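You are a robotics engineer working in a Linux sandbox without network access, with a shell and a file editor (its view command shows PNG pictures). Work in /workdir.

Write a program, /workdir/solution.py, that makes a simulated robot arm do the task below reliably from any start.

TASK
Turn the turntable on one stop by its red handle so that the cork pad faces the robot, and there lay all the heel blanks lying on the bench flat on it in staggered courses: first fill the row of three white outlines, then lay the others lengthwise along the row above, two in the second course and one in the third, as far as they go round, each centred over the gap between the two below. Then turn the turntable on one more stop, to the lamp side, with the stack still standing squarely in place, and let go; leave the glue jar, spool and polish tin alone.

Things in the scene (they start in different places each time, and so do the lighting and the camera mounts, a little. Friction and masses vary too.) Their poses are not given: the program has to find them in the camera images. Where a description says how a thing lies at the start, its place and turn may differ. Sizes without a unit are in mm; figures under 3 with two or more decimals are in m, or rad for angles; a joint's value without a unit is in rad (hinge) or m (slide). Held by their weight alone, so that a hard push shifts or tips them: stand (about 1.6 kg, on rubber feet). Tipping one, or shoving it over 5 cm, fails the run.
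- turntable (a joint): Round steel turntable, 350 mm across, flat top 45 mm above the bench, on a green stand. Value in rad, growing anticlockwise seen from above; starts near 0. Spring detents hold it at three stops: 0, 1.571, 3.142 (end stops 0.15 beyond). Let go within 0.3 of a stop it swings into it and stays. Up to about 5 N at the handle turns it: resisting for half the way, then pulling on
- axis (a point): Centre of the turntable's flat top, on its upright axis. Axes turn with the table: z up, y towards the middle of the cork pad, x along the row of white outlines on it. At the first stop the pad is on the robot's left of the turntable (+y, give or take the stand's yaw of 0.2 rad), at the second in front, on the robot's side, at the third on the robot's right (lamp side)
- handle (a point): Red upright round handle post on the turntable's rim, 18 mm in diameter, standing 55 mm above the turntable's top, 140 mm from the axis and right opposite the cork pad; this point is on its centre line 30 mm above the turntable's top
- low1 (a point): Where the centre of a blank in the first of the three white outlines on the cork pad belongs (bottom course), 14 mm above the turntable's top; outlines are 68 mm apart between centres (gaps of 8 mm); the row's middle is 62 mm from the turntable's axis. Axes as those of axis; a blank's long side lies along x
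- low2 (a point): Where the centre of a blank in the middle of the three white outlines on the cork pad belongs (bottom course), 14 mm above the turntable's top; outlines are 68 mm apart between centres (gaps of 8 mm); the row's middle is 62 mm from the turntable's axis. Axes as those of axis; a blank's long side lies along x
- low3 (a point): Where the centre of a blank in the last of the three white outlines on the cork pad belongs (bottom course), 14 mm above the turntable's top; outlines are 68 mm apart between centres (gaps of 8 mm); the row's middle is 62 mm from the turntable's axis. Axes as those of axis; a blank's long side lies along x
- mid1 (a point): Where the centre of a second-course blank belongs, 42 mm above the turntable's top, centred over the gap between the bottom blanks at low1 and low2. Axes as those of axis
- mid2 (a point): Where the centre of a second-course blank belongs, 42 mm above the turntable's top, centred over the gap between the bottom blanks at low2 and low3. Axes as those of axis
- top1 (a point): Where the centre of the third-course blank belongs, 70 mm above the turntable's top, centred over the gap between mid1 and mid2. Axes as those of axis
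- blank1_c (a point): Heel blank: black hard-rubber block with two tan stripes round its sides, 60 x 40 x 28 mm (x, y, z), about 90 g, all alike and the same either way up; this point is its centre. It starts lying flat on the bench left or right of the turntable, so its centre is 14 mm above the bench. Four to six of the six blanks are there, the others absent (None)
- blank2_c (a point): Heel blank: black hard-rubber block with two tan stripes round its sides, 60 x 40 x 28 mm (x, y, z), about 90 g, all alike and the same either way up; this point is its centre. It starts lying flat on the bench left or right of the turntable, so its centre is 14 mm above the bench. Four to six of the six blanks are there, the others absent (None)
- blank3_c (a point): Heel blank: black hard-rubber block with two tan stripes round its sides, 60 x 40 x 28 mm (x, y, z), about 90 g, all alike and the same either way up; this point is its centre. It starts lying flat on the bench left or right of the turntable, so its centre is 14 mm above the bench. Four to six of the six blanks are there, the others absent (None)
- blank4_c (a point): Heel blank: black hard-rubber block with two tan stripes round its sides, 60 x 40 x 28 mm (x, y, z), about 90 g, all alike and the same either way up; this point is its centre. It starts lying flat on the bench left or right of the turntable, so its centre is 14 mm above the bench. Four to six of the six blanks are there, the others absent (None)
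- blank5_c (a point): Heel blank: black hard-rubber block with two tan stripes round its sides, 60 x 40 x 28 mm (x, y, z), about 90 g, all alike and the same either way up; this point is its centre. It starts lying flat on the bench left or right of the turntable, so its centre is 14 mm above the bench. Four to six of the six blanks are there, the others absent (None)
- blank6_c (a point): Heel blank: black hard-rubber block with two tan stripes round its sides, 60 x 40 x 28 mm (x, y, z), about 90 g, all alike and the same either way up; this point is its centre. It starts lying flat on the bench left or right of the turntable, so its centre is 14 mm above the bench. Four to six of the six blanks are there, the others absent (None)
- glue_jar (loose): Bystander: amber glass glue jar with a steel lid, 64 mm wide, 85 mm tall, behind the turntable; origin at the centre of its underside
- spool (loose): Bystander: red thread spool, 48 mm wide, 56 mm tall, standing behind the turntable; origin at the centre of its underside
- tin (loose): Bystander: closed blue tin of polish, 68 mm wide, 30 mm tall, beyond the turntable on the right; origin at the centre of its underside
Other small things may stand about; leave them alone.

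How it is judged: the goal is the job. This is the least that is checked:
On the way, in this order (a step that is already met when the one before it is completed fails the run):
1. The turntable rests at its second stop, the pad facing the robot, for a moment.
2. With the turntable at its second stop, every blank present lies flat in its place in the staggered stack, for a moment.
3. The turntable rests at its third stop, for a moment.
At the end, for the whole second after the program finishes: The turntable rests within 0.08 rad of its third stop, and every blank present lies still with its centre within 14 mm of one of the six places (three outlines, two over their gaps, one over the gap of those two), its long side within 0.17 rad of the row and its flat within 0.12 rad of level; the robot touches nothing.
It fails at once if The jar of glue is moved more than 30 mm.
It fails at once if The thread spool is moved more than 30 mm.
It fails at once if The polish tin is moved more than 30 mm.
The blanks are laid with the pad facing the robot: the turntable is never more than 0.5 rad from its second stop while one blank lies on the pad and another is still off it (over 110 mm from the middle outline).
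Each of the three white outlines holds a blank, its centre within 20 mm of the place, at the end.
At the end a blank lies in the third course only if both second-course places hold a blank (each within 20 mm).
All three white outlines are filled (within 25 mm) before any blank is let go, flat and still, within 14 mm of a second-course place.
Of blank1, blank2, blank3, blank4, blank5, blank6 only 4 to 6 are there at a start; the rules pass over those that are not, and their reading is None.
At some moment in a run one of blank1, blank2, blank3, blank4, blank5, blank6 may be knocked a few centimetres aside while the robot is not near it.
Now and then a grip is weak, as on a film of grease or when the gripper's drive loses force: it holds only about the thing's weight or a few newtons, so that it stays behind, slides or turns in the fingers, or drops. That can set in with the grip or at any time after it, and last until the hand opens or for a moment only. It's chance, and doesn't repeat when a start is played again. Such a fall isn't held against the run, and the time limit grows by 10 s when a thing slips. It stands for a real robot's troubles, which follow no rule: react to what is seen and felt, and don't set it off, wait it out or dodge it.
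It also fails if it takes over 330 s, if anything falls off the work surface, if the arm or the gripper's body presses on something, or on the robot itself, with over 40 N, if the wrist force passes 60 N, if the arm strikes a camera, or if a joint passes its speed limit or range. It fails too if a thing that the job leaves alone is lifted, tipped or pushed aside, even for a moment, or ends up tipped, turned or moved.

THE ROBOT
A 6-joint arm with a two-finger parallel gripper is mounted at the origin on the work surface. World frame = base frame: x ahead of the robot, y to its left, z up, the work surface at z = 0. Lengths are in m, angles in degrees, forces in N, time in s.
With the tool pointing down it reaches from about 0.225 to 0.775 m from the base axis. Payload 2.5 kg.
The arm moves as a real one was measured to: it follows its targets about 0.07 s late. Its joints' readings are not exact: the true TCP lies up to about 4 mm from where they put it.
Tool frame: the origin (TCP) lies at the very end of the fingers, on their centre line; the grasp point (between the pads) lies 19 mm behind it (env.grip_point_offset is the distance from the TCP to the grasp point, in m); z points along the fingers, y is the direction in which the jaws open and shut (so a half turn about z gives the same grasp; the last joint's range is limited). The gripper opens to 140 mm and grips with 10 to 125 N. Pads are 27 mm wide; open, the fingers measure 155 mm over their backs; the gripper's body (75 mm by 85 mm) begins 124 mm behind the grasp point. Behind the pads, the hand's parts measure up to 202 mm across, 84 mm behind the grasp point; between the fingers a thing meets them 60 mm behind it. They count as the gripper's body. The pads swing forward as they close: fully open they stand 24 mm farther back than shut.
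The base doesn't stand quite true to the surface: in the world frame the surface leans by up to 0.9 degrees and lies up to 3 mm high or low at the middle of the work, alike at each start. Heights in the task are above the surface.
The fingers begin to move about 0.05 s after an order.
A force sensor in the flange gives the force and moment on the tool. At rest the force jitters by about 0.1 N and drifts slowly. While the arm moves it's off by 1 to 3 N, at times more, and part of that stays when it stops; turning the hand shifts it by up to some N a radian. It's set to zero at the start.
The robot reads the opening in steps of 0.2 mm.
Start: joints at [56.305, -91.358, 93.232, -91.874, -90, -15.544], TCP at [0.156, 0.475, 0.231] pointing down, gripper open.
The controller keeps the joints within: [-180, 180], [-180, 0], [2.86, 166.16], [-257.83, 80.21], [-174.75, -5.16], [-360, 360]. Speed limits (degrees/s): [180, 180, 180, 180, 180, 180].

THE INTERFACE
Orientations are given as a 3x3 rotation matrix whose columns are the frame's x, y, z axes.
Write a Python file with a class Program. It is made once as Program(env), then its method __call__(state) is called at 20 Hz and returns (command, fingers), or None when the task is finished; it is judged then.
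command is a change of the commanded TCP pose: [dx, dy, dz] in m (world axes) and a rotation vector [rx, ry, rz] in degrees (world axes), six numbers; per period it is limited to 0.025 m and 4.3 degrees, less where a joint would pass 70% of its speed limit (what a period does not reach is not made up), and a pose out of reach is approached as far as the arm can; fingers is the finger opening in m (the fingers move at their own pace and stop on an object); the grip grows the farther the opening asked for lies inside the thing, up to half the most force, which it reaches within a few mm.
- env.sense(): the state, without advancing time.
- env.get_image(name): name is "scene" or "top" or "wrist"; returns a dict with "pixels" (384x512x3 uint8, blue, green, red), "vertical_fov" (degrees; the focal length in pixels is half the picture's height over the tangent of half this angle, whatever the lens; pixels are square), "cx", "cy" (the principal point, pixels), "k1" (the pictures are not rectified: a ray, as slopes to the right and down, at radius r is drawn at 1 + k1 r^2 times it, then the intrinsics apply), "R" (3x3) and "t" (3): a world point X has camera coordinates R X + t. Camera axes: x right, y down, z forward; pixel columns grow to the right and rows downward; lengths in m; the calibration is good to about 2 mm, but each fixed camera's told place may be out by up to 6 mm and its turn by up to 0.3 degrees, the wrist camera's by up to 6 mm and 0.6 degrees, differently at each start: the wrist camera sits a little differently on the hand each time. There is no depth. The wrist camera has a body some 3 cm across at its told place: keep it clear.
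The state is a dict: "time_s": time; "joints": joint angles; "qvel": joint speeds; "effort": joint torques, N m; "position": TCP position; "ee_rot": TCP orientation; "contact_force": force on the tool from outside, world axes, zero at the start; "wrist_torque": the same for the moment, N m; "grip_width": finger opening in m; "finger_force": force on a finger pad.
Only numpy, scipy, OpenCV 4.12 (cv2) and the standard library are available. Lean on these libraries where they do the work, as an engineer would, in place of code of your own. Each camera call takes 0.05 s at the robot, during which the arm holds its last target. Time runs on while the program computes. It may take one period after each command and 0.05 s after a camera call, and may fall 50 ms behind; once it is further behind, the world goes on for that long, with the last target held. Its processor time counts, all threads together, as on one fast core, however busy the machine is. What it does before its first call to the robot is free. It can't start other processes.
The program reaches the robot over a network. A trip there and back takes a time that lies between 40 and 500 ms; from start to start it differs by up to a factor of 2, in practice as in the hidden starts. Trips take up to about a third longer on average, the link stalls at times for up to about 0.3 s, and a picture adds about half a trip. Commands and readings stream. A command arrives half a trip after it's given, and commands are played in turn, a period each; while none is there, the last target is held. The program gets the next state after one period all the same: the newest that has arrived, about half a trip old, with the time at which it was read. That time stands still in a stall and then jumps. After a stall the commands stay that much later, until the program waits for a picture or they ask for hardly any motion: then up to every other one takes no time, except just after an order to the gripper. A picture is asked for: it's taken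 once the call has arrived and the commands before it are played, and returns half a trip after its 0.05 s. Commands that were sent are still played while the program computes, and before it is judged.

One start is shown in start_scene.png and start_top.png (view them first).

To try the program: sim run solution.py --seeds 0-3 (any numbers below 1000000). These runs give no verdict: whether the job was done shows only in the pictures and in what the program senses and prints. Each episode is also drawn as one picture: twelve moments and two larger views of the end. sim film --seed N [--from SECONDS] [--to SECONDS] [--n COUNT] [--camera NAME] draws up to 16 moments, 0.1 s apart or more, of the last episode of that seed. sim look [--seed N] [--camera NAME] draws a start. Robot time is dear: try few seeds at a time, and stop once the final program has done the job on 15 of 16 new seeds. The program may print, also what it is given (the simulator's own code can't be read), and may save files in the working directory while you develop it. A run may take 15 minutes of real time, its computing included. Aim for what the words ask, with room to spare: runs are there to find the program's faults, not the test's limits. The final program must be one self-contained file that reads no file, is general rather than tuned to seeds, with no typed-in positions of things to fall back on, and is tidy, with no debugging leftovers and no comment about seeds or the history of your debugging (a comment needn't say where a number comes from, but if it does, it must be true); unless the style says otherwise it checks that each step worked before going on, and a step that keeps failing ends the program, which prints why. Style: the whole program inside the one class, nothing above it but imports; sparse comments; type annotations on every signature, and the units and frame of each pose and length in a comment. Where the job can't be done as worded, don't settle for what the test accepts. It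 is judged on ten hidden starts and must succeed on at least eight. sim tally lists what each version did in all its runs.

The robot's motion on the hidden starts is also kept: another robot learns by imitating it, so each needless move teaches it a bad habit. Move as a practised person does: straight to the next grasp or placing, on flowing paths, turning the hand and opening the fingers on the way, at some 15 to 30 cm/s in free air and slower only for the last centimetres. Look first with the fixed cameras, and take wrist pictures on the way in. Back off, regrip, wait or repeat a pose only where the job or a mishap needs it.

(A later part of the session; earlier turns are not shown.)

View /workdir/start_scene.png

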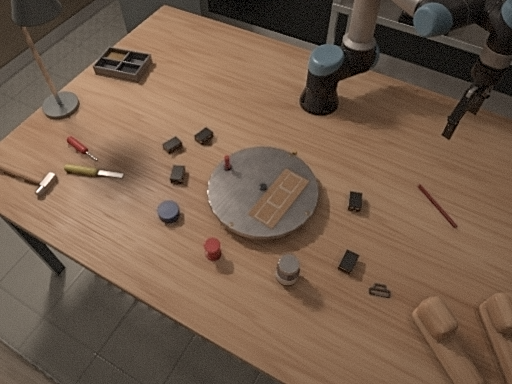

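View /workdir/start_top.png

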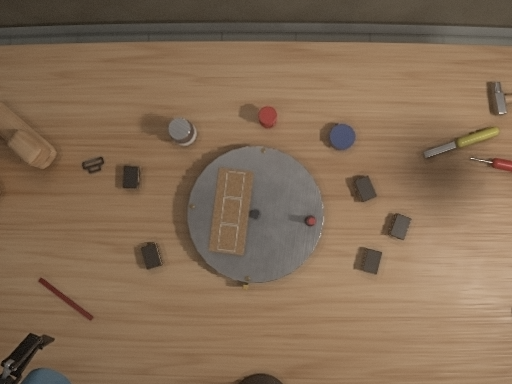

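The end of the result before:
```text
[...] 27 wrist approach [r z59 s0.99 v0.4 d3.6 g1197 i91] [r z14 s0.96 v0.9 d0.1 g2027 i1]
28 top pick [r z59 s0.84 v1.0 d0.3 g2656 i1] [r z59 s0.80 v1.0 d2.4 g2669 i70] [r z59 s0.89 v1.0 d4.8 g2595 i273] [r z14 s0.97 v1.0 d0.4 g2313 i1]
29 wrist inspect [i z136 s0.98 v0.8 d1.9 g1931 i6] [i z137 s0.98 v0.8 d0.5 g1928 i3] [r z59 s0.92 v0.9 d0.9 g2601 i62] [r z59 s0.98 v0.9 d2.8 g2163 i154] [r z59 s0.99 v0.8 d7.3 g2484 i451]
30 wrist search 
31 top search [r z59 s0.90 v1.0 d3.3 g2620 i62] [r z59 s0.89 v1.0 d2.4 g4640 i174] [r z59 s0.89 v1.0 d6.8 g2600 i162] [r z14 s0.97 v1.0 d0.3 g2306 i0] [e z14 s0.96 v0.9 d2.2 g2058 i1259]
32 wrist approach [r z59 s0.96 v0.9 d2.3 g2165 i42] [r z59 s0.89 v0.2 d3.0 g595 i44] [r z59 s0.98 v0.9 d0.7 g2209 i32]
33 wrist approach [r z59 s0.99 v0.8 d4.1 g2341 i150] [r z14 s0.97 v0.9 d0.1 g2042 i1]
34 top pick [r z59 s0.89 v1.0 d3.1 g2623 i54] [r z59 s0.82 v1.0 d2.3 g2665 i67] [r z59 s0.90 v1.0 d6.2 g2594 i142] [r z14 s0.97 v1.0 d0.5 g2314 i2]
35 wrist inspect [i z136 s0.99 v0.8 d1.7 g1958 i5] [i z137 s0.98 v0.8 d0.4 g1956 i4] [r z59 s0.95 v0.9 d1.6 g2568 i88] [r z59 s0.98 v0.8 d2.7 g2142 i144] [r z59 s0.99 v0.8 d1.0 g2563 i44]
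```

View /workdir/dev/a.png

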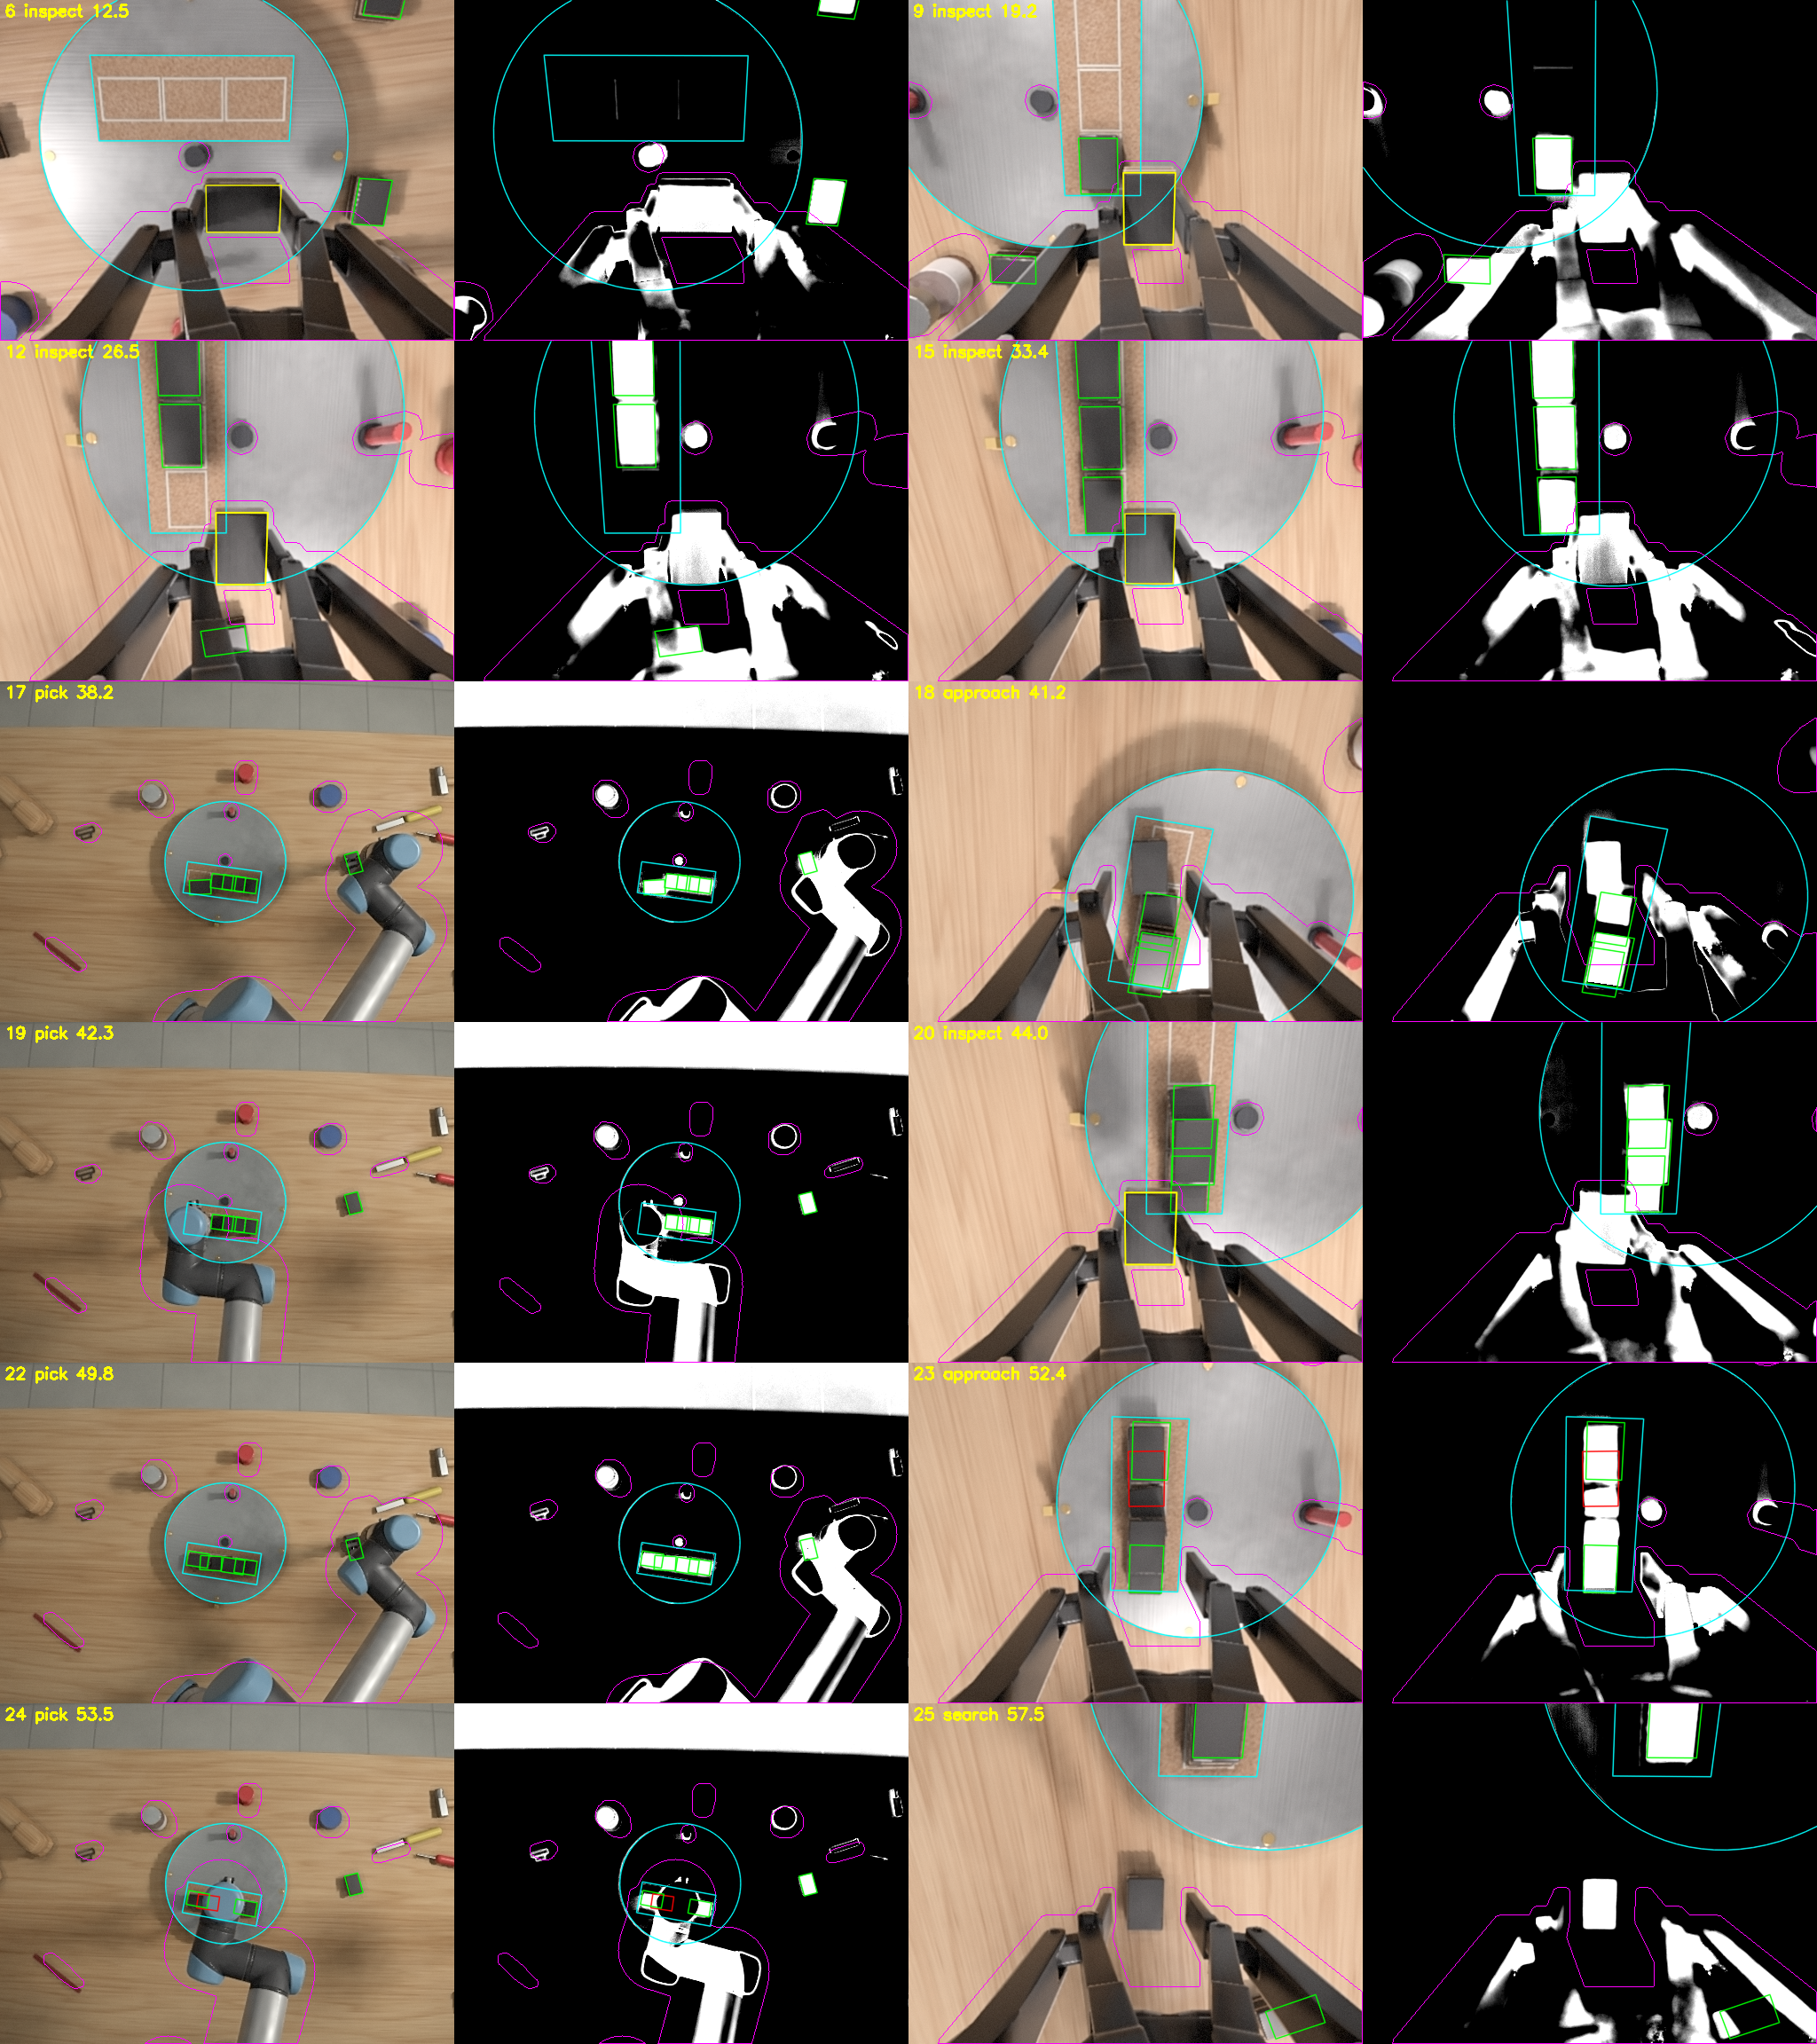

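```bash
cd /workdir; cat > dev/v.py <<'E'
from off0 import *
np.set_printoptions(precision=1)
shots=load('7047'); log=pickle.load(open('dev/run_7047.pkl.log','rb'))
T=np.array([l['time_s'] for l in log]); P=np.array([l['posture'] for l in log])
ms=shots[-1]['after']['mount_shift']
for i,s in enumerate(shots):
    if s['name']=='wrist' and i>1:
        p=restore(s,'before'); p.mount_shift=ms
        v=p.look('wrist'); hid=[p.corners(s['fits'][0]['start'])] if s['by']=='inspect' else []
        r=p.fit_table(v,p.table,hidden=hid); r2=p.fit_table(v,p.table,True,hid)
        k=np.searchsorted(T,s['state']['time_s']); d=s['posture']-P[max(k-12,0)]
        if r and r2: print(i,s['by'][:8],'at',s['posture'][:3]*1e3,'yaw %d'%np.degrees(s['posture'][3]),'came',d[:4]*1e3,'lag',(v.hand[:3,3]-s['posture'][:3])*1e3,'T',r.table*1e3,r2.table*1e3,round(r2.rise*1e3,1))
log,E=pickle.load(open('dev/ex.pkl','rb'))
for c in E:
    if c['name']=='wrist':
        p=Program(Env({'wrist':c,'st':c['st']})); p.mount=shots[-1]['after']['mount']; v=p.look('wrist')
        r=p.fit_table(v,np.array([.5126,-.0212,1.388+(0 if 'handle' in c['tag'] else np.pi/2)]),True)
        print(c['tag'],v.hand[:3,3]*1e3,r and (r.table*1e3,round(r.rise*1e3,1)))
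E
python3 dev/v.py
```

```text
2 view_tab at [534.8 -53.  165. ] yaw 82 came [ 40.7 -56.5  -7.7  20.8] lag [-0.1 -0.  -0.1] T [ 541.5   21.8 1462.2] [ 541.5   21.8 1462.1] 0.2
3 turn_to_ at [678.8   6.5  64. ] yaw 173 came [  8.4  34.8   0.  256.6] lag [ 0.8 -0.1  0.4] T [ 542.6   20.4 3039. ] [ 542.6   20.4 3038.7] -0.2
6 inspect at [577.5  67.  130. ] yaw 174 came [ 18.7 -37.6  11.  306. ] lag [-0.1 -0.  -0.1] T [ 544.8   22.2 3037.9] [ 544.8   22.2 3037.7] -0.4
9 inspect at [442.9 125.3 130. ] yaw 264 came [  9.3 -21.6   4.7 290.7] lag [-0.  -0.  -0.1] T [ 544.9   26.  3037.2] [ 544.9   26.1 3037.2] 0.1
10 approach at [628.9 233.4 115. ] yaw 170 came [  25.2   34.6    0.  -281.6] lag [-0.   0.  -0.1] T [ 547.8   21.  3034.4] [ 547.9   21.2 3034.9] -1.0
12 inspect at [526.  -69.2 130. ] yaw 83 came [ -19.6  -55.6    2.8 -279.2] lag [-0.  -0.1 -0.1] T [ 540.8   21.9 3037.2] [ 540.8   21.7 3037.3] 0.5
13 approach at [ 493.4 -241.5  103. ] yaw 2 came [   4.2  -39.1    0.  -275.7] lag [-0.  -0.1 -0.1] T [ 536.5   24.  3026.3] [ 536.9   23.7 3029.9] -1.3
15 inspect at [514. -66. 130.] yaw 83 came [  4.9  38.1   5.9 302.1] lag [-0.  0. -0.] T [ 540.8   22.2 3037.3] [ 540.8   22.1 3037.2] 0.5
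18 approach at [462.2  89.4 131. ] yaw 94 came [-12.5  65.6  -0.  200.1] lag [-0.  0.  0.] T [ 544.9   23.3 3052.2] [ 544.6   23.1 3049.7] -1.0
20 inspect at [425.2 -58.3 131. ] yaw 84 came [ -19.4  -68.2    0.  -114.5] lag [-0.   0.1 -0.1] T [ 541.7   24.3 3055.7] [ 541.7   24.7 3056.5] -0.8
23 approach at [473.9  -3.4 159. ] yaw 85 came [-14.8  71.6   5.7 244.7] lag [ 0.1 -0.1  0.1] T [ 542.3   22.5 3026.5] [ 542.2   22.5 3026.6] -0.1
25 search at [ 400. -180.   85.] yaw 84 came [0.  0.  2.4 0. ] lag [-0.  0. -0.] T [ 538.9   25.9 3033.6] [ 538.7   25.9 3034.8] -0.6
27 approach at [ 397.9 -198.    86. ] yaw 84 came [ -2.1 -18.    1.   -8.3] lag [ 0.1  0.5 -0. ] T [ 538.5   25.9 3033.2] [ 538.1   26.  3035.7] -0.9
29 inspect at [417.2 -53.4 130. ] yaw 83 came [ 8.3 61.9 11.6 -4.8] lag [-0.1 -0.  -0.1] T [ 541.6   24.3 3037.5] [ 541.6   24.6 3037.8] -0.4
30 search at [ 400. -180.   85.] yaw 83 came [0.  0.  2.4 0. ] lag [-0.  0. -0.] T [ 538.9   25.9 3033.2] [ 538.7   26.  3034. ] -0.7
32 approach at [479.2  95.4 131. ] yaw 84 came [20.3 70.6  7.2  2.9] lag [-0.1 -0.1 -0. ] T [ 544.9   22.8 3035.4] [ 544.8   22.7 3034.4] -0.4
33 approach at [ 400.1 -179.7  103. ] yaw 83 came [-19.4 -67.5  -6.9  -4.9] lag [-0.   0.1 -0. ] T [ 538.8   25.7 3034.8] [ 538.6   25.8 3036. ] -0.4
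35 inspect at [417.6 -53.8 130. ] yaw 83 came [ 9.5 69.  14.8 11.4] lag [-0. -0. -0.] T [ 541.6   24.4 3037.5] [ 541.6   24.6 3037.6] -0.3
handle0 [ 487.2 -160.5  145.8] (array([ 504.5,  -30.2, 1402.3]), np.float64(1.0))
handle1 [ 487.4 -161.   145.8] (array([ 504.5,  -30.1, 1402.3]), np.float64(1.0))
handle2 [ 486.9 -159.6   63.9] (array([ 504.7,  -29.8, 1402.2]), np.float64(0.8))
handle3 [ 487.2 -159.7   60.8] (array([ 504.7,  -29.7, 1414.3]), np.float64(0.8))
turned [651.  -48.8 144.1] (array([ 510.9,  -31.2, 2972.5]), np.float64(0.4))
blank0 [433.6 303.9 102.6] None
blank1 [432.8 305.1  56.9] None
blank2 [432.6 305.7  13.6] None
held0 [433.1 305.9  10.7] None
held1 [433.6 304.5 119.9] (array([ 517.5,  -24.6, 2980.6]), np.float64(-5.6))
pad0 [451.8 -10.8 117.9] (array([ 507.5,  -30.6, 2968.5]), np.float64(1.4))
pad1 [451.3 -10.7  65.1] (array([ 507.8,  -30.7, 2966.7]), np.float64(0.8))
pad2 [452.1 -10.7  55.2] (array([ 507.9,  -30.8, 2973.6]), np.float64(0.3))
pad3 [452.3 -12.1 145. ] (array([ 507.4,  -30.5, 2977.3]), np.float64(1.5))
shut [452. -12. 148.] (array([ 507.4,  -30.4, 2973.8]), np.float64(2.0))
```

```bash
cd /workdir; cat > dev/v.py <<'E'
from off0 import *
np.set_printoptions(precision=1)
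shots=load('7047')
S=[]
for i,s in enumerate(shots):
    if s['name']=='wrist' and i>1:
        p=restore(s,'before'); p.mount_shift=np.array([0,0,-.0009])
        v=p.look('wrist'); hid=[p.corners(s['fits'][0]['start'])] if s['by']=='inspect' else []
        r=p.fit_table(v,p.table,hidden=hid)
        if r: S.append((i,r))
print('top bearing',shots[1]['after']['table'][2],'wrist',S[0][1].table[2])
for name,use in (('all',S),('first2',S[:2]),('first3',S[:3]),('first4',S[:4])):
    def rows(r):
        d=r.table[:2]-r.view.hand[:2,3]; return np.c_[np.eye(2),-r.view.hand[:2,:2],-np.array([-d[1],d[0]])]
    A=np.vstack([rows(r) for _,r in use]); b=np.concatenate([r.table[:2] for _,r in use])
    x=np.linalg.lstsq(np.vstack([A,np.diag([0,0,.2,.2,.03])]),np.r_[b,np.zeros(5)],rcond=None)[0]
    print(name,x*1e3,[ (i,np.round((r.table[:2]-rows(r)@x)*1e3,1).tolist()) for i,r in S])
for s in shots:
    if s['by']=='inspect':
        p=restore(s,'before'); v=p.observe('wrist',np.linalg.inv(p.hand(s['posture']))@s['fits'][0]['start']); f=p.fit_blank([v],s['fits'][0]['start'],p.blanks)
        L=np.linalg.inv(v.hand)@f.pose; print('held',L[:3,3]*1e3,'yaw',round(((np.arctan2(L[1,0],L[0,0])+np.pi/4)%(np.pi/2)-np.pi/4)*1e3))
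E
python3 dev/v.py
```

```text
top bearing 1.44762978995963 wrist 1.4620895445970943
all [542.8  22.8   1.1   1.5 -21.6] [(2, [0.1, -0.4]), (3, [-0.8, 0.4]), (6, [0.2, -0.0]), (9, [0.1, 0.2]), (10, [-0.2, -0.2]), (12, [-1.6, -0.4]), (13, [0.2, 0.5]), (15, [-0.3, -0.3]), (18, [0.3, -0.5]), (20, [0.2, -0.4]), (23, [-0.1, -1.0]), (25, [0.3, 0.8]), (27, [0.2, 0.9]), (29, [0.3, -0.3]), (30, [0.4, 0.9]), (32, [0.1, -0.6]), (33, [0.2, 0.7]), (35, [0.3, -0.3])]
first2 [542.4  21.9   0.6   2.   -8.8] [(2, [-0.0, 0.0]), (3, [0.0, -0.0]), (6, [1.8, 0.9]), (9, [1.3, 2.9]), (10, [3.6, 0.0]), (12, [-1.9, 0.2]), (13, [-3.3, 1.4]), (15, [-0.5, 0.3]), (18, [2.1, 1.0]), (20, [0.0, 1.4]), (23, [0.5, 0.3]), (25, [-1.4, 3.0]), (27, [-1.8, 3.1]), (29, [0.2, 1.6]), (30, [-1.4, 3.0]), (32, [1.9, 0.6]), (33, [-1.6, 2.8]), (35, [0.1, 1.6])]
first3 [542.5  22.5   1.1   1.2 -20.5] [(2, [-0.0, 0.0]), (3, [-0.5, 0.1]), (6, [0.5, -0.2]), (9, [0.9, 0.5]), (10, [0.3, -0.4]), (12, [-1.7, 0.0]), (13, [0.3, 1.2]), (15, [-0.4, 0.1]), (18, [0.4, -0.1]), (20, [0.1, 0.0]), (23, [-0.1, -0.5]), (25, [0.1, 1.4]), (27, [-0.1, 1.4]), (29, [0.2, 0.2]), (30, [0.1, 1.4]), (32, [0.1, -0.2]), (33, [-0.0, 1.2]), (35, [0.2, 0.2])]
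first4 [542.7  22.8   1.1   1.4 -21.9] [(2, [0.1, -0.3]), (3, [-0.7, 0.3]), (6, [0.3, -0.1]), (9, [0.3, 0.1]), (10, [-0.2, -0.3]), (12, [-1.6, -0.3]), (13, [0.4, 0.7]), (15, [-0.2, -0.3]), (18, [0.3, -0.5]), (20, [0.2, -0.4]), (23, [-0.1, -0.9]), (25, [0.4, 0.9]), (27, [0.3, 0.9]), (29, [0.3, -0.3]), (30, [0.4, 0.9]), (32, [0.0, -0.6]), (33, [0.3, 0.8]), (35, [0.3, -0.3])]
held [ 0.9  1.  -8. ] yaw 6
held [ 0.4 -0.4 -8. ] yaw 6
held [ 1.   0.2 -8. ] yaw 9
held [ 0.3 -0.1 -8. ] yaw -5
held [ 2.3  0.1 -8. ] yaw 48
held [ 0.5 -0.7 -8. ] yaw 33
held [ 0.5 -0.6 -8. ] yaw 26
```

```bash
cd /workdir; cat > dev/ed.py <<'E'
def edit(pairs,f='/workdir/solution.py'):
    s=open(f).read()
    for a,b in pairs:
        if isinstance(a,tuple):
            i=s.index(a[0]); j=s.index(a[1],i); s=s[:i]+b+s[j:]
        else:
            assert s.count(a)==1,(s.count(a),a); s=s.replace(a,b)
    open(f,'w').write(s)
E
PYTHONPATH=dev python3 - <<'E'
from ed import edit
edit([
(("        self.mount_shift = np.zeros(3)","        self.table = np.zeros(3)"),'''        self.mount_fix = np.zeros(4)  # its correction: x, y, z (m, tool frame) and a turn about the upright
        self.clues: list[np.ndarray] = []  # weighted linear equations in the table's axis and that correction
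        self.camera_shift = {"top": np.zeros(3), "scene": np.zeros(3)}  # corrections of the told places
'''),
(("        overview = self.survey()","        for _ in range(5):"),'''        self.survey()
        overview = self.table
        self.start_calibration(overview, (yield from self.view_table(free_height=True)))
        second_stop = self.table[2] + np.pi / 2
        yield from self.turn_to_robot(second_stop)
'''),
(("    def turn_to_robot(","    def turn_to(self"),'''    def turn_to_robot(self, stop: float) -> Steps:
        for _ in range(3):
            if (yield from self.swing_handle(stop)):
                sight = self.fit_table(self.look("wrist"), self.table)
                yield from self.let_go(0.055)
                if sight is not None and abs(sight.table[2] - stop) < 0.06:
                    self.calibrate(sight, holding_handle=True)
                    return
            self.calibrate((yield from self.view_table()))
            if abs(self.table[2] - stop) < 0.06:
                return
        raise self.Stuck("the turntable does not reach its second stop")

'''),
("    def view_table(self) -> Steps:","    def view_table(self, free_height: bool = False) -> Steps:"),
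('''            sight = (self.fit_table(view, self.table, free_height=True)
                     or self.fit_table(view, self.scan_bearing(view, self.table), free_height=True))
''','''            sight = (self.fit_table(view, self.table, free_height)
                     or self.fit_table(view, self.scan_bearing(view, self.table), free_height))
'''),
("goal[2] + 0.004\n","goal[2] + 0.01\n"),
(("        sag = seen[2, 3] - held.pose[2, 3]","        elif square:"),'''        sag = seen[2, 3] - held.pose[2, 3] - 0.003  # m; soft edges make the blank seem a little far
        square = fit.score > 0.75 and abs(seen[0, 3]) < 0.015 and abs(sag) < 0.02
        if square and sag > 0.007:
            print(f"The blank has slid {sag * 1000:.0f} mm in the fingers.")
            held.pose[:3, 3] = *seen[:2, 3], held.pose[2, 3] + sag
'''),
('''(np.r_[xy, 0.09, yaw, 0.0, 0.0], self.FAST)])
''','''(np.r_[xy, 0.09, yaw, 0.0, 0.0], self.FAST)])
        else:
            self.blanks.append(self.Blank(self.hand(goal) @ held.pose, sure=False))
'''),
("        return np.r_[pose[:2, 3], z, np.arctan2(pose[1, axis], pose[0, axis]) + np.pi / 2, 0.0, 0.0]",
 "        yaw = np.arctan2(pose[1, axis], pose[0, axis]) + np.pi / 2 - self.mount_fix[3]\n        return np.r_[pose[:2, 3], z, yaw, 0.0, 0.0]"),
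("np.linalg.norm(a[:3, 3] - b[:3, 3]) < 0.007","np.linalg.norm(a[:3, 3] - b[:3, 3]) < 0.008"),
(("            camera[:3, 3] += hand[:3, :3] @ self.mount_shift","        pixels = shot["),'''            camera = hand @ self.pose(self.mount_fix[:3], self.spin(-self.mount_fix[3])) @ self.mount
        else:
            hand = self.hand(self.sensed_posture())
            camera[:3, 3] += self.camera_shift[name]
'''),
(("        if sight is not None and name == \"wrist\":","    @staticmethod\n    def project"),'''        if sight is not None and name == "wrist":
            self.move_table(sight.table)
        elif sight is not None:
            for place in (self.camera_shift[name], view.camera[:3, 3]):
                place[:2] += self.table[:2] - sight.table[:2]
        self.mark_blanks(view)
        view.sight = sight
        return view

'''),
("    def survey(self) -> Record:","    def survey(self) -> None:"),
("        self.find_bystanders(view)\n        return sight\n","        self.find_bystanders(view)\n"),
("for reach in (0.028, 0.012, 0.007) if free_height else (0.016, 0.007):","for reach in (0.028, 0.012, 0.007) if free_height else (0.02, 0.007):"),
(("    def calibrate(","    # ---------------------------------------------------------------- seeing the blanks"),'''    def start_calibration(self, overview: np.ndarray, sight: Record) -> None:
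        """Compares the first wrist sight of the table with its pose as the top camera has it."""
        self.mount_fix[2] = -sight.rise
        self.clues = [0.2 * np.array([0, 0, 1, 0, 0, 0]), 0.2 * np.array([0, 0, 0, 1, 0, 0]),
                      0.08 * np.array([0, 0, 0, 0, 1, overview[2] - sight.table[2]])]
        self.calibrate(sight)
        self.camera_shift["top"][:2] = self.table[:2] - overview[:2]
        for blank in self.blanks:
            blank.pose[:3, 3] += self.camera_shift["top"]
        for points in self.bystanders:
            points += self.camera_shift["top"]

    def calibrate(self, sight: Record, holding_handle: bool = False) -> None:
        """Corrects the wrist camera's mount so that all its sights agree on where the table's axis is."""
        hand, used = sight.view.hand, self.mount_fix[[0, 1, 3]]
        away = sight.table[:2] - hand[:2, 3]
        effect = np.c_[hand[:2, :2], [-away[1], away[0]]]
        self.clues += list(np.c_[np.eye(2), -effect, sight.table[:2] - effect @ used])
        if holding_handle:
            handle = self.apply(self.table_frame(sight.table), np.array([0.0, -self.HANDLE_RADIUS, self.TABLE_TOP]))
            self.clues.append(np.array([0, 0, 0, 1, 0, used[1] - self.apply(np.linalg.inv(hand), handle)[1]]))
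        clues = np.array(self.clues)
        self.mount_fix[[0, 1, 3]] = found = np.linalg.lstsq(clues[:, :5], clues[:, 5], rcond=None)[0][2:]
        self.move_table(sight.table + np.vstack([effect, [0, 0, 1]]) @ (found - used))

'''),
('''        view.known &= ~self.silhouettes(view, [self.corners(view.hand @ held.pose)], 0.004 if square else 0.02)
        self.refresh([view], self.count - 1)
''','''        view.known &= ~self.silhouettes(view, [self.corners(view.hand @ held.pose)], 0.004 if square else 0.02)
        self.refresh([view], self.count - 1)
'''),
# calibrate before marking, and put the correction into the view
('''        if sight is not None and name == "wrist":
            self.move_table(sight.table)
''','''        if sight is not None and name == "wrist":
            self.calibrate(sight)
            view.camera = self.wrist_camera(view.hand)
'''),
("        view.sight = sight\n",""),
("            camera = hand @ self.pose(self.mount_fix[:3], self.spin(-self.mount_fix[3])) @ self.mount\n","            camera = self.wrist_camera(hand)\n"),
('''    def observe(self''','''    def wrist_camera(self, hand: np.ndarray) -> np.ndarray:
        return hand @ self.pose(self.mount_fix[:3], self.spin(-self.mount_fix[3])) @ self.mount

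    def observe(self'''),
('''        self.state = self.env.sense()
        camera =''','''        self.state = self.env.sense()
        camera ='''),
('''        return (yield from self.move(route, alarm, opening))
''','''        return (yield from self.move(route, alarm, opening))
'''),
('''        legs, last, end, last_ramp = [], self.posture, 0.0, 0.0
''','''        if np.abs(self.state["qvel"]).max() < 0.5 and np.abs(self.lag()).max() > 0.01:
            yield from self.wait(0.8, self.arrived)
            if not self.arrived():  # The arm has fallen short of a command.
                self.posture = self.posture - self.lag()
        legs, last, end, last_ramp = [], self.posture, 0.0, 0.0
'''),
('''    def arrived(self) -> bool:
        return np.linalg.norm(self.sensed_posture()[:3] - self.posture[:3]) < 0.001
''','''    def lag(self) -> np.ndarray:
        """The commanded posture less the sensed one."""
        lag = self.posture - self.sensed_posture()
        return np.r_[lag[:3], (lag[3:] + np.pi) % (2 * np.pi) - np.pi]

    def arrived(self) -> bool:
        return np.linalg.norm(self.lag()[:3]) < 0.001 and np.linalg.norm(self.lag()[3:]) < 0.01
'''),
("return Record(pose=pose, seen=0.0, score=0.0, gain=0.0, improvement=0.0)","return Record(pose=pose, seen=0.0, score=0.0, gain=0.0, improvement=0.0, misfit=0.0)"),
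("        fit.score = 1 - misfit / area\n","        fit.misfit, fit.score = misfit, 1 - misfit / area\n"),
(("            fit = self.fit_blank(views, blank.pose, [b for","        if len(self.blanks) < wanted:\n            self.find"),'''            others = [b for b in self.blanks if b is not blank]
            fit = self.fit_blank(views, blank.pose, others, starts=starts if close_up else ())
            moved = not self.alike(fit.pose, blank.pose) and fit.improvement > (450e-6 if close_up else 900e-6)
            blank.close_up, gains[blank] = close_up and fit.seen > 0.7, fit.gain
            measured = blank.close_up and blank not in laid
            if moved:
                wrong = fit.seen < 0.6 or fit.score < 0.8 or self.clashes(fit.pose, others)
            else:
                wrong = fit.gain < -300e-6 or (fit.misfit > 450e-6 and fit.score < (0.8 if measured else 0.6))
            if wrong:
                self.blanks.remove(blank)
            elif moved or measured:
                blank.pose, blank.sure = fit.pose, fit.score > 0.85
'''),
(("                    clash = any(","                        fits.append(fit)"),'''                    if fit.score > 0.45 and self.held_up(fit.pose, support, 0.0) and not self.clashes(fit.pose, self.blanks):
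'''),
('''    def held_up(self''','''    def clashes(self, pose: np.ndarray, others: Sequence[Blank]) -> bool:
        return any(abs(b.pose[2, 3] - pose[2, 3]) < 0.022 and self.overlap(b.pose, pose) > 0.15 for b in others)

    def held_up(self'''),
("            return radius > self.TABLE_RADIUS - slack","            return radius > self.TABLE_RADIUS - slack and np.hypot(*pose[:2, 3]) < 0.77 and abs(pose[1, 3]) < 0.52"),
])
edit([("camera_fix=dict(s.camera_fix),mount_shift=s.mount_shift","camera_shift=copy.deepcopy(s.camera_shift),mount_fix=s.mount_fix.copy(),clues=list(s.clues)"),
(("    def calibrate(","    def pick("),""),
("        if r is None: pickle.dump","        if r is None: print('fix',s.mount_fix*1e3,'top',s.camera_shift['top']*1e3); pickle.dump"),
],'dev/rec.py')
edit([("p.camera_fix=dict(p.camera_fix);","import copy; p.camera_shift=copy.deepcopy(p.camera_shift); p.mount_fix=p.mount_fix.copy(); p.clues=list(p.clues);")],'dev/off0.py')
E
sed -i 's/CAP=76/CAP=100/' dev/recv.py; sim run dev/recv.py --seeds 7; python3 dev/show.py 7047 "range(2,36)" | cut -c1-260
```

```text
seed 7: ran (58.14 s, 0.72 s of it while the program computed)
  peaks (forces smoothed over 0.04 s; joint_speed as a share of its limit): {'wrist_N': 21.72, 'joint_speed': 0.51}
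  printed:
    /workdir/dev/run_7047.pkl
    8.9 pick [500.7 220.8   6. ] ax 0 margin 11.0 slot 2 corr [3.3 3. ] sure True F 10.5
    12.4 held [4.  0.1 0. ] dz -4.4 score 1.00 table [0.7 0.7 4.7]
    15.4 pick [389.  249.9   6. ] ax 1 margin 11.0 slot 1 corr [-0.6  1.6] sure True F 13.2
    18.9 held [ 0.3 -0.5 -0. ] dz -1.9 score 0.98 table [-0.2  0.2 -3.3]
    22.4 pick [ 491.5 -239.8    6. ] ax 1 margin 11.0 slot 0 corr [-0.1  0.5] sure True F 10.5
    25.9 held [ 0.6 -0.   0. ] dz -4.0 score 0.98 table [-0.7 -1.9  5.8]
    29.5 pick [ 547.6 -354.9    6. ] ax 1 margin 11.0 slot 3 corr [ 0.7 -0.4] sure True F 10.5
    32.6 held [ 0.7 -0.3  0. ] dz -5.6 score 0.90 table [0.  0.3 2.5]
    36.2 #16 approach [[489, 97, 59]] -> [([464, 88, 59], True)] [0, 1]
    38.0 pick [464.   88.3  51. ] ax 1 margin 11.0 slot 2 corr [-0.2 -0.2] sure True F 22.5
    40.6 held [ 0.6 -0.1  0. ] dz -1.4 score 0.97 table [-0.3  0.1  1.3]
    44.8 pick [631.2 232.7   6. ] ax 1 margin 11.0 slot 4 corr [-0.2  0.7] sure True F 13.2
    48.4 held [ 0.9 -0.3  0. ] dz -0.0 score 1.00 table [-0.1  1.2 -3. ]
    Done: 5 blanks stacked and the turntable at its third stop.
    fix [  1.5   1.5  -1.1 -20.5] top [-1.3 -2.4  0. ]
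seed 7 drawn, picture: /workdir/pics/film_20_7.png
1 run
2 wrist view_table 
3 wrist turn_to_robot 
4 wrist approach [r z14 s0.98 v0.9 d4.4 g2153 i308] [r z14 s0.99 v0.9 d5.8 g2078 i322] [r z14 s0.97 v0.9 d4.5 g2157 i248]
5 top pick [r z14 s0.96 v0.8 d3.7 g2011 i71] [r z14 s0.97 v1.0 d1.9 g2305 i33] [r z14 s0.97 v1.0 d1.9 g2281 i34]
6 wrist inspect [i z133 s1.00 v0.8 d5.1 g2052 i323] [i z137 s0.99 v0.8 d4.0 g2043 i314] [r z14 s0.99 v0.9 d1.5 g2119 i26]
7 wrist approach [r z14 s0.97 v0.9 d1.7 g2036 i81]
8 top pick [r z59 s0.86 v1.0 d2.5 g2662 i38] [r z14 s0.97 v1.0 d1.7 g2576 i21] [r z14 s0.97 v1.0 d2.7 g2309 i67] [r z14 s0.97 v1.0 d2.6 g2272 i65]
9 wrist inspect [i z136 s0.98 v0.8 d2.0 g1915 i6] [i z137 s0.98 v0.8 d0.6 g1913 i4] [r z59 s0.96 v0.9 d2.3 g2325 i151] [r z14 s0.97 v0.3 d1.6 g708 i14]
10 wrist approach [r z14 s0.99 v0.3 d1.5 g826 i16] [r z14 s0.97 v0.9 d0.5 g2058 i9]
11 top pick [r z59 s0.89 v1.0 d0.8 g2691 i7] [r z59 s0.82 v1.0 d2.2 g2688 i61] [r z14 s0.97 v1.0 d2.4 g2543 i49]
12 wrist inspect [i z133 s0.98 v0.8 d4.0 g1849 i18] [i z137 s0.98 v0.8 d0.6 g1839 i9] [r z59 s0.99 v0.8 d3.0 g2472 i216] [r z59 s0.95 v0.9 d0.6 g2560 i14]
13 wrist approach [r z14 s0.97 v0.9 d0.8 g2035 i20] [e z59 s0.82 v0.5 d0.4 g918 i3] [e z65 s0.77 v0.5 d0.2 g889 i1] [e z29 s0.58 v0.5 d0.1 g893 i65] [e z75 s0.72 v0.5 d0.2 g751 i52]
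14 top pick [r z59 s0.86 v1.0 d0.1 g2706 i0] [r z59 s0.82 v1.0 d1.6 g2707 i29] [r z59 s0.78 v1.0 d0.3 g2687 i2] [r z14 s0.97 v1.0 d2.3 g2533 i43]
15 wrist inspect [i z132 s0.90 v0.8 d5.7 g1169 i40] [i z137 s0.89 v0.8 d0.8 g1142 i14] [r z59 s1.00 v0.8 d2.9 g2340 i204] [r z59 s0.94 v0.9 d0.3 g2573 i6] [r z59 s0.98 v0.9 d1.6 g2227 i50]
16 wrist approach [r z59 s0.96 v0.9 d25.8 g2706 i3588] [r z59 s0.98 v0.5 d2.0 g1360 i151] [r z14 s0.98 v0.9 d0.4 g2168 i4]
17 wrist approach [r z87 s0.97 v0.6 d1.2 g731 i22] [r z59 s0.97 v0.9 d1.0 g2248 i69] [r z59 s0.99 v0.5 d3.5 g1101 i138] [r z14 s0.99 v0.9 d0.9 g2471 i24]
18 top pick [r z87 s0.98 v1.0 d19.5 g358 i83] [r z59 s0.94 v0.6 d4.0 g1400 i83] [r z14 s0.97 v1.0 d1.5 g2547 i18]
19 wrist inspect [i z137 s0.97 v0.8 d1.4 g1929 i10] [i z138 s0.97 v0.8 d0.6 g1927 i9] [r z87 s0.98 v0.9 d1.2 g730 i59] [r z59 s0.98 v0.5 d3.7 g1318 i174] [r z59 s1.00 v0.3 d1.4 g680 i30]
20 wrist approach [r z59 s0.95 v0.3 d2.1 g1064 i175] [r z59 s0.98 v0.9 d3.9 g2487 i172] [r z14 s0.98 v0.9 d0.7 g2183 i16]
21 top pick [r z87 s0.98 v0.8 d19.2 g217 i50] [r z59 s0.95 v0.6 d4.3 g1396 i78]
22 wrist inspect [i z137 s1.00 v0.8 d0.9 g2010 i16] [i z137 s1.00 v0.8 d0.9 g2010 i16] [r z87 s0.98 v1.0 d2.5 g809 i216] [r z59 s0.95 v0.4 d3.1 g1146 i186] [r z59 s0.98 v0.2 d0.8 g504 i4] [r z59 s0.99 v0.9 d5.4 g2183 i287]
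23 wrist view_table [r z87 s0.97 v0.9 d2.0 g821 i143] [r z87 s0.97 v0.9 d0.6 g936 i11] [r z59 s0.98 v0.4 d1.4 g1150 i26] [r z59 s0.97 v0.3 d5.3 g804 i210]
24 wrist view_table [r z87 s0.98 v0.9 d2.2 g868 i161] [r z87 s0.98 v0.9 d0.1 g966 i4] [r z59 s0.99 v0.4 d2.2 g1259 i63] [r z59 s0.98 v0.3 d5.8 g785 i238]
```

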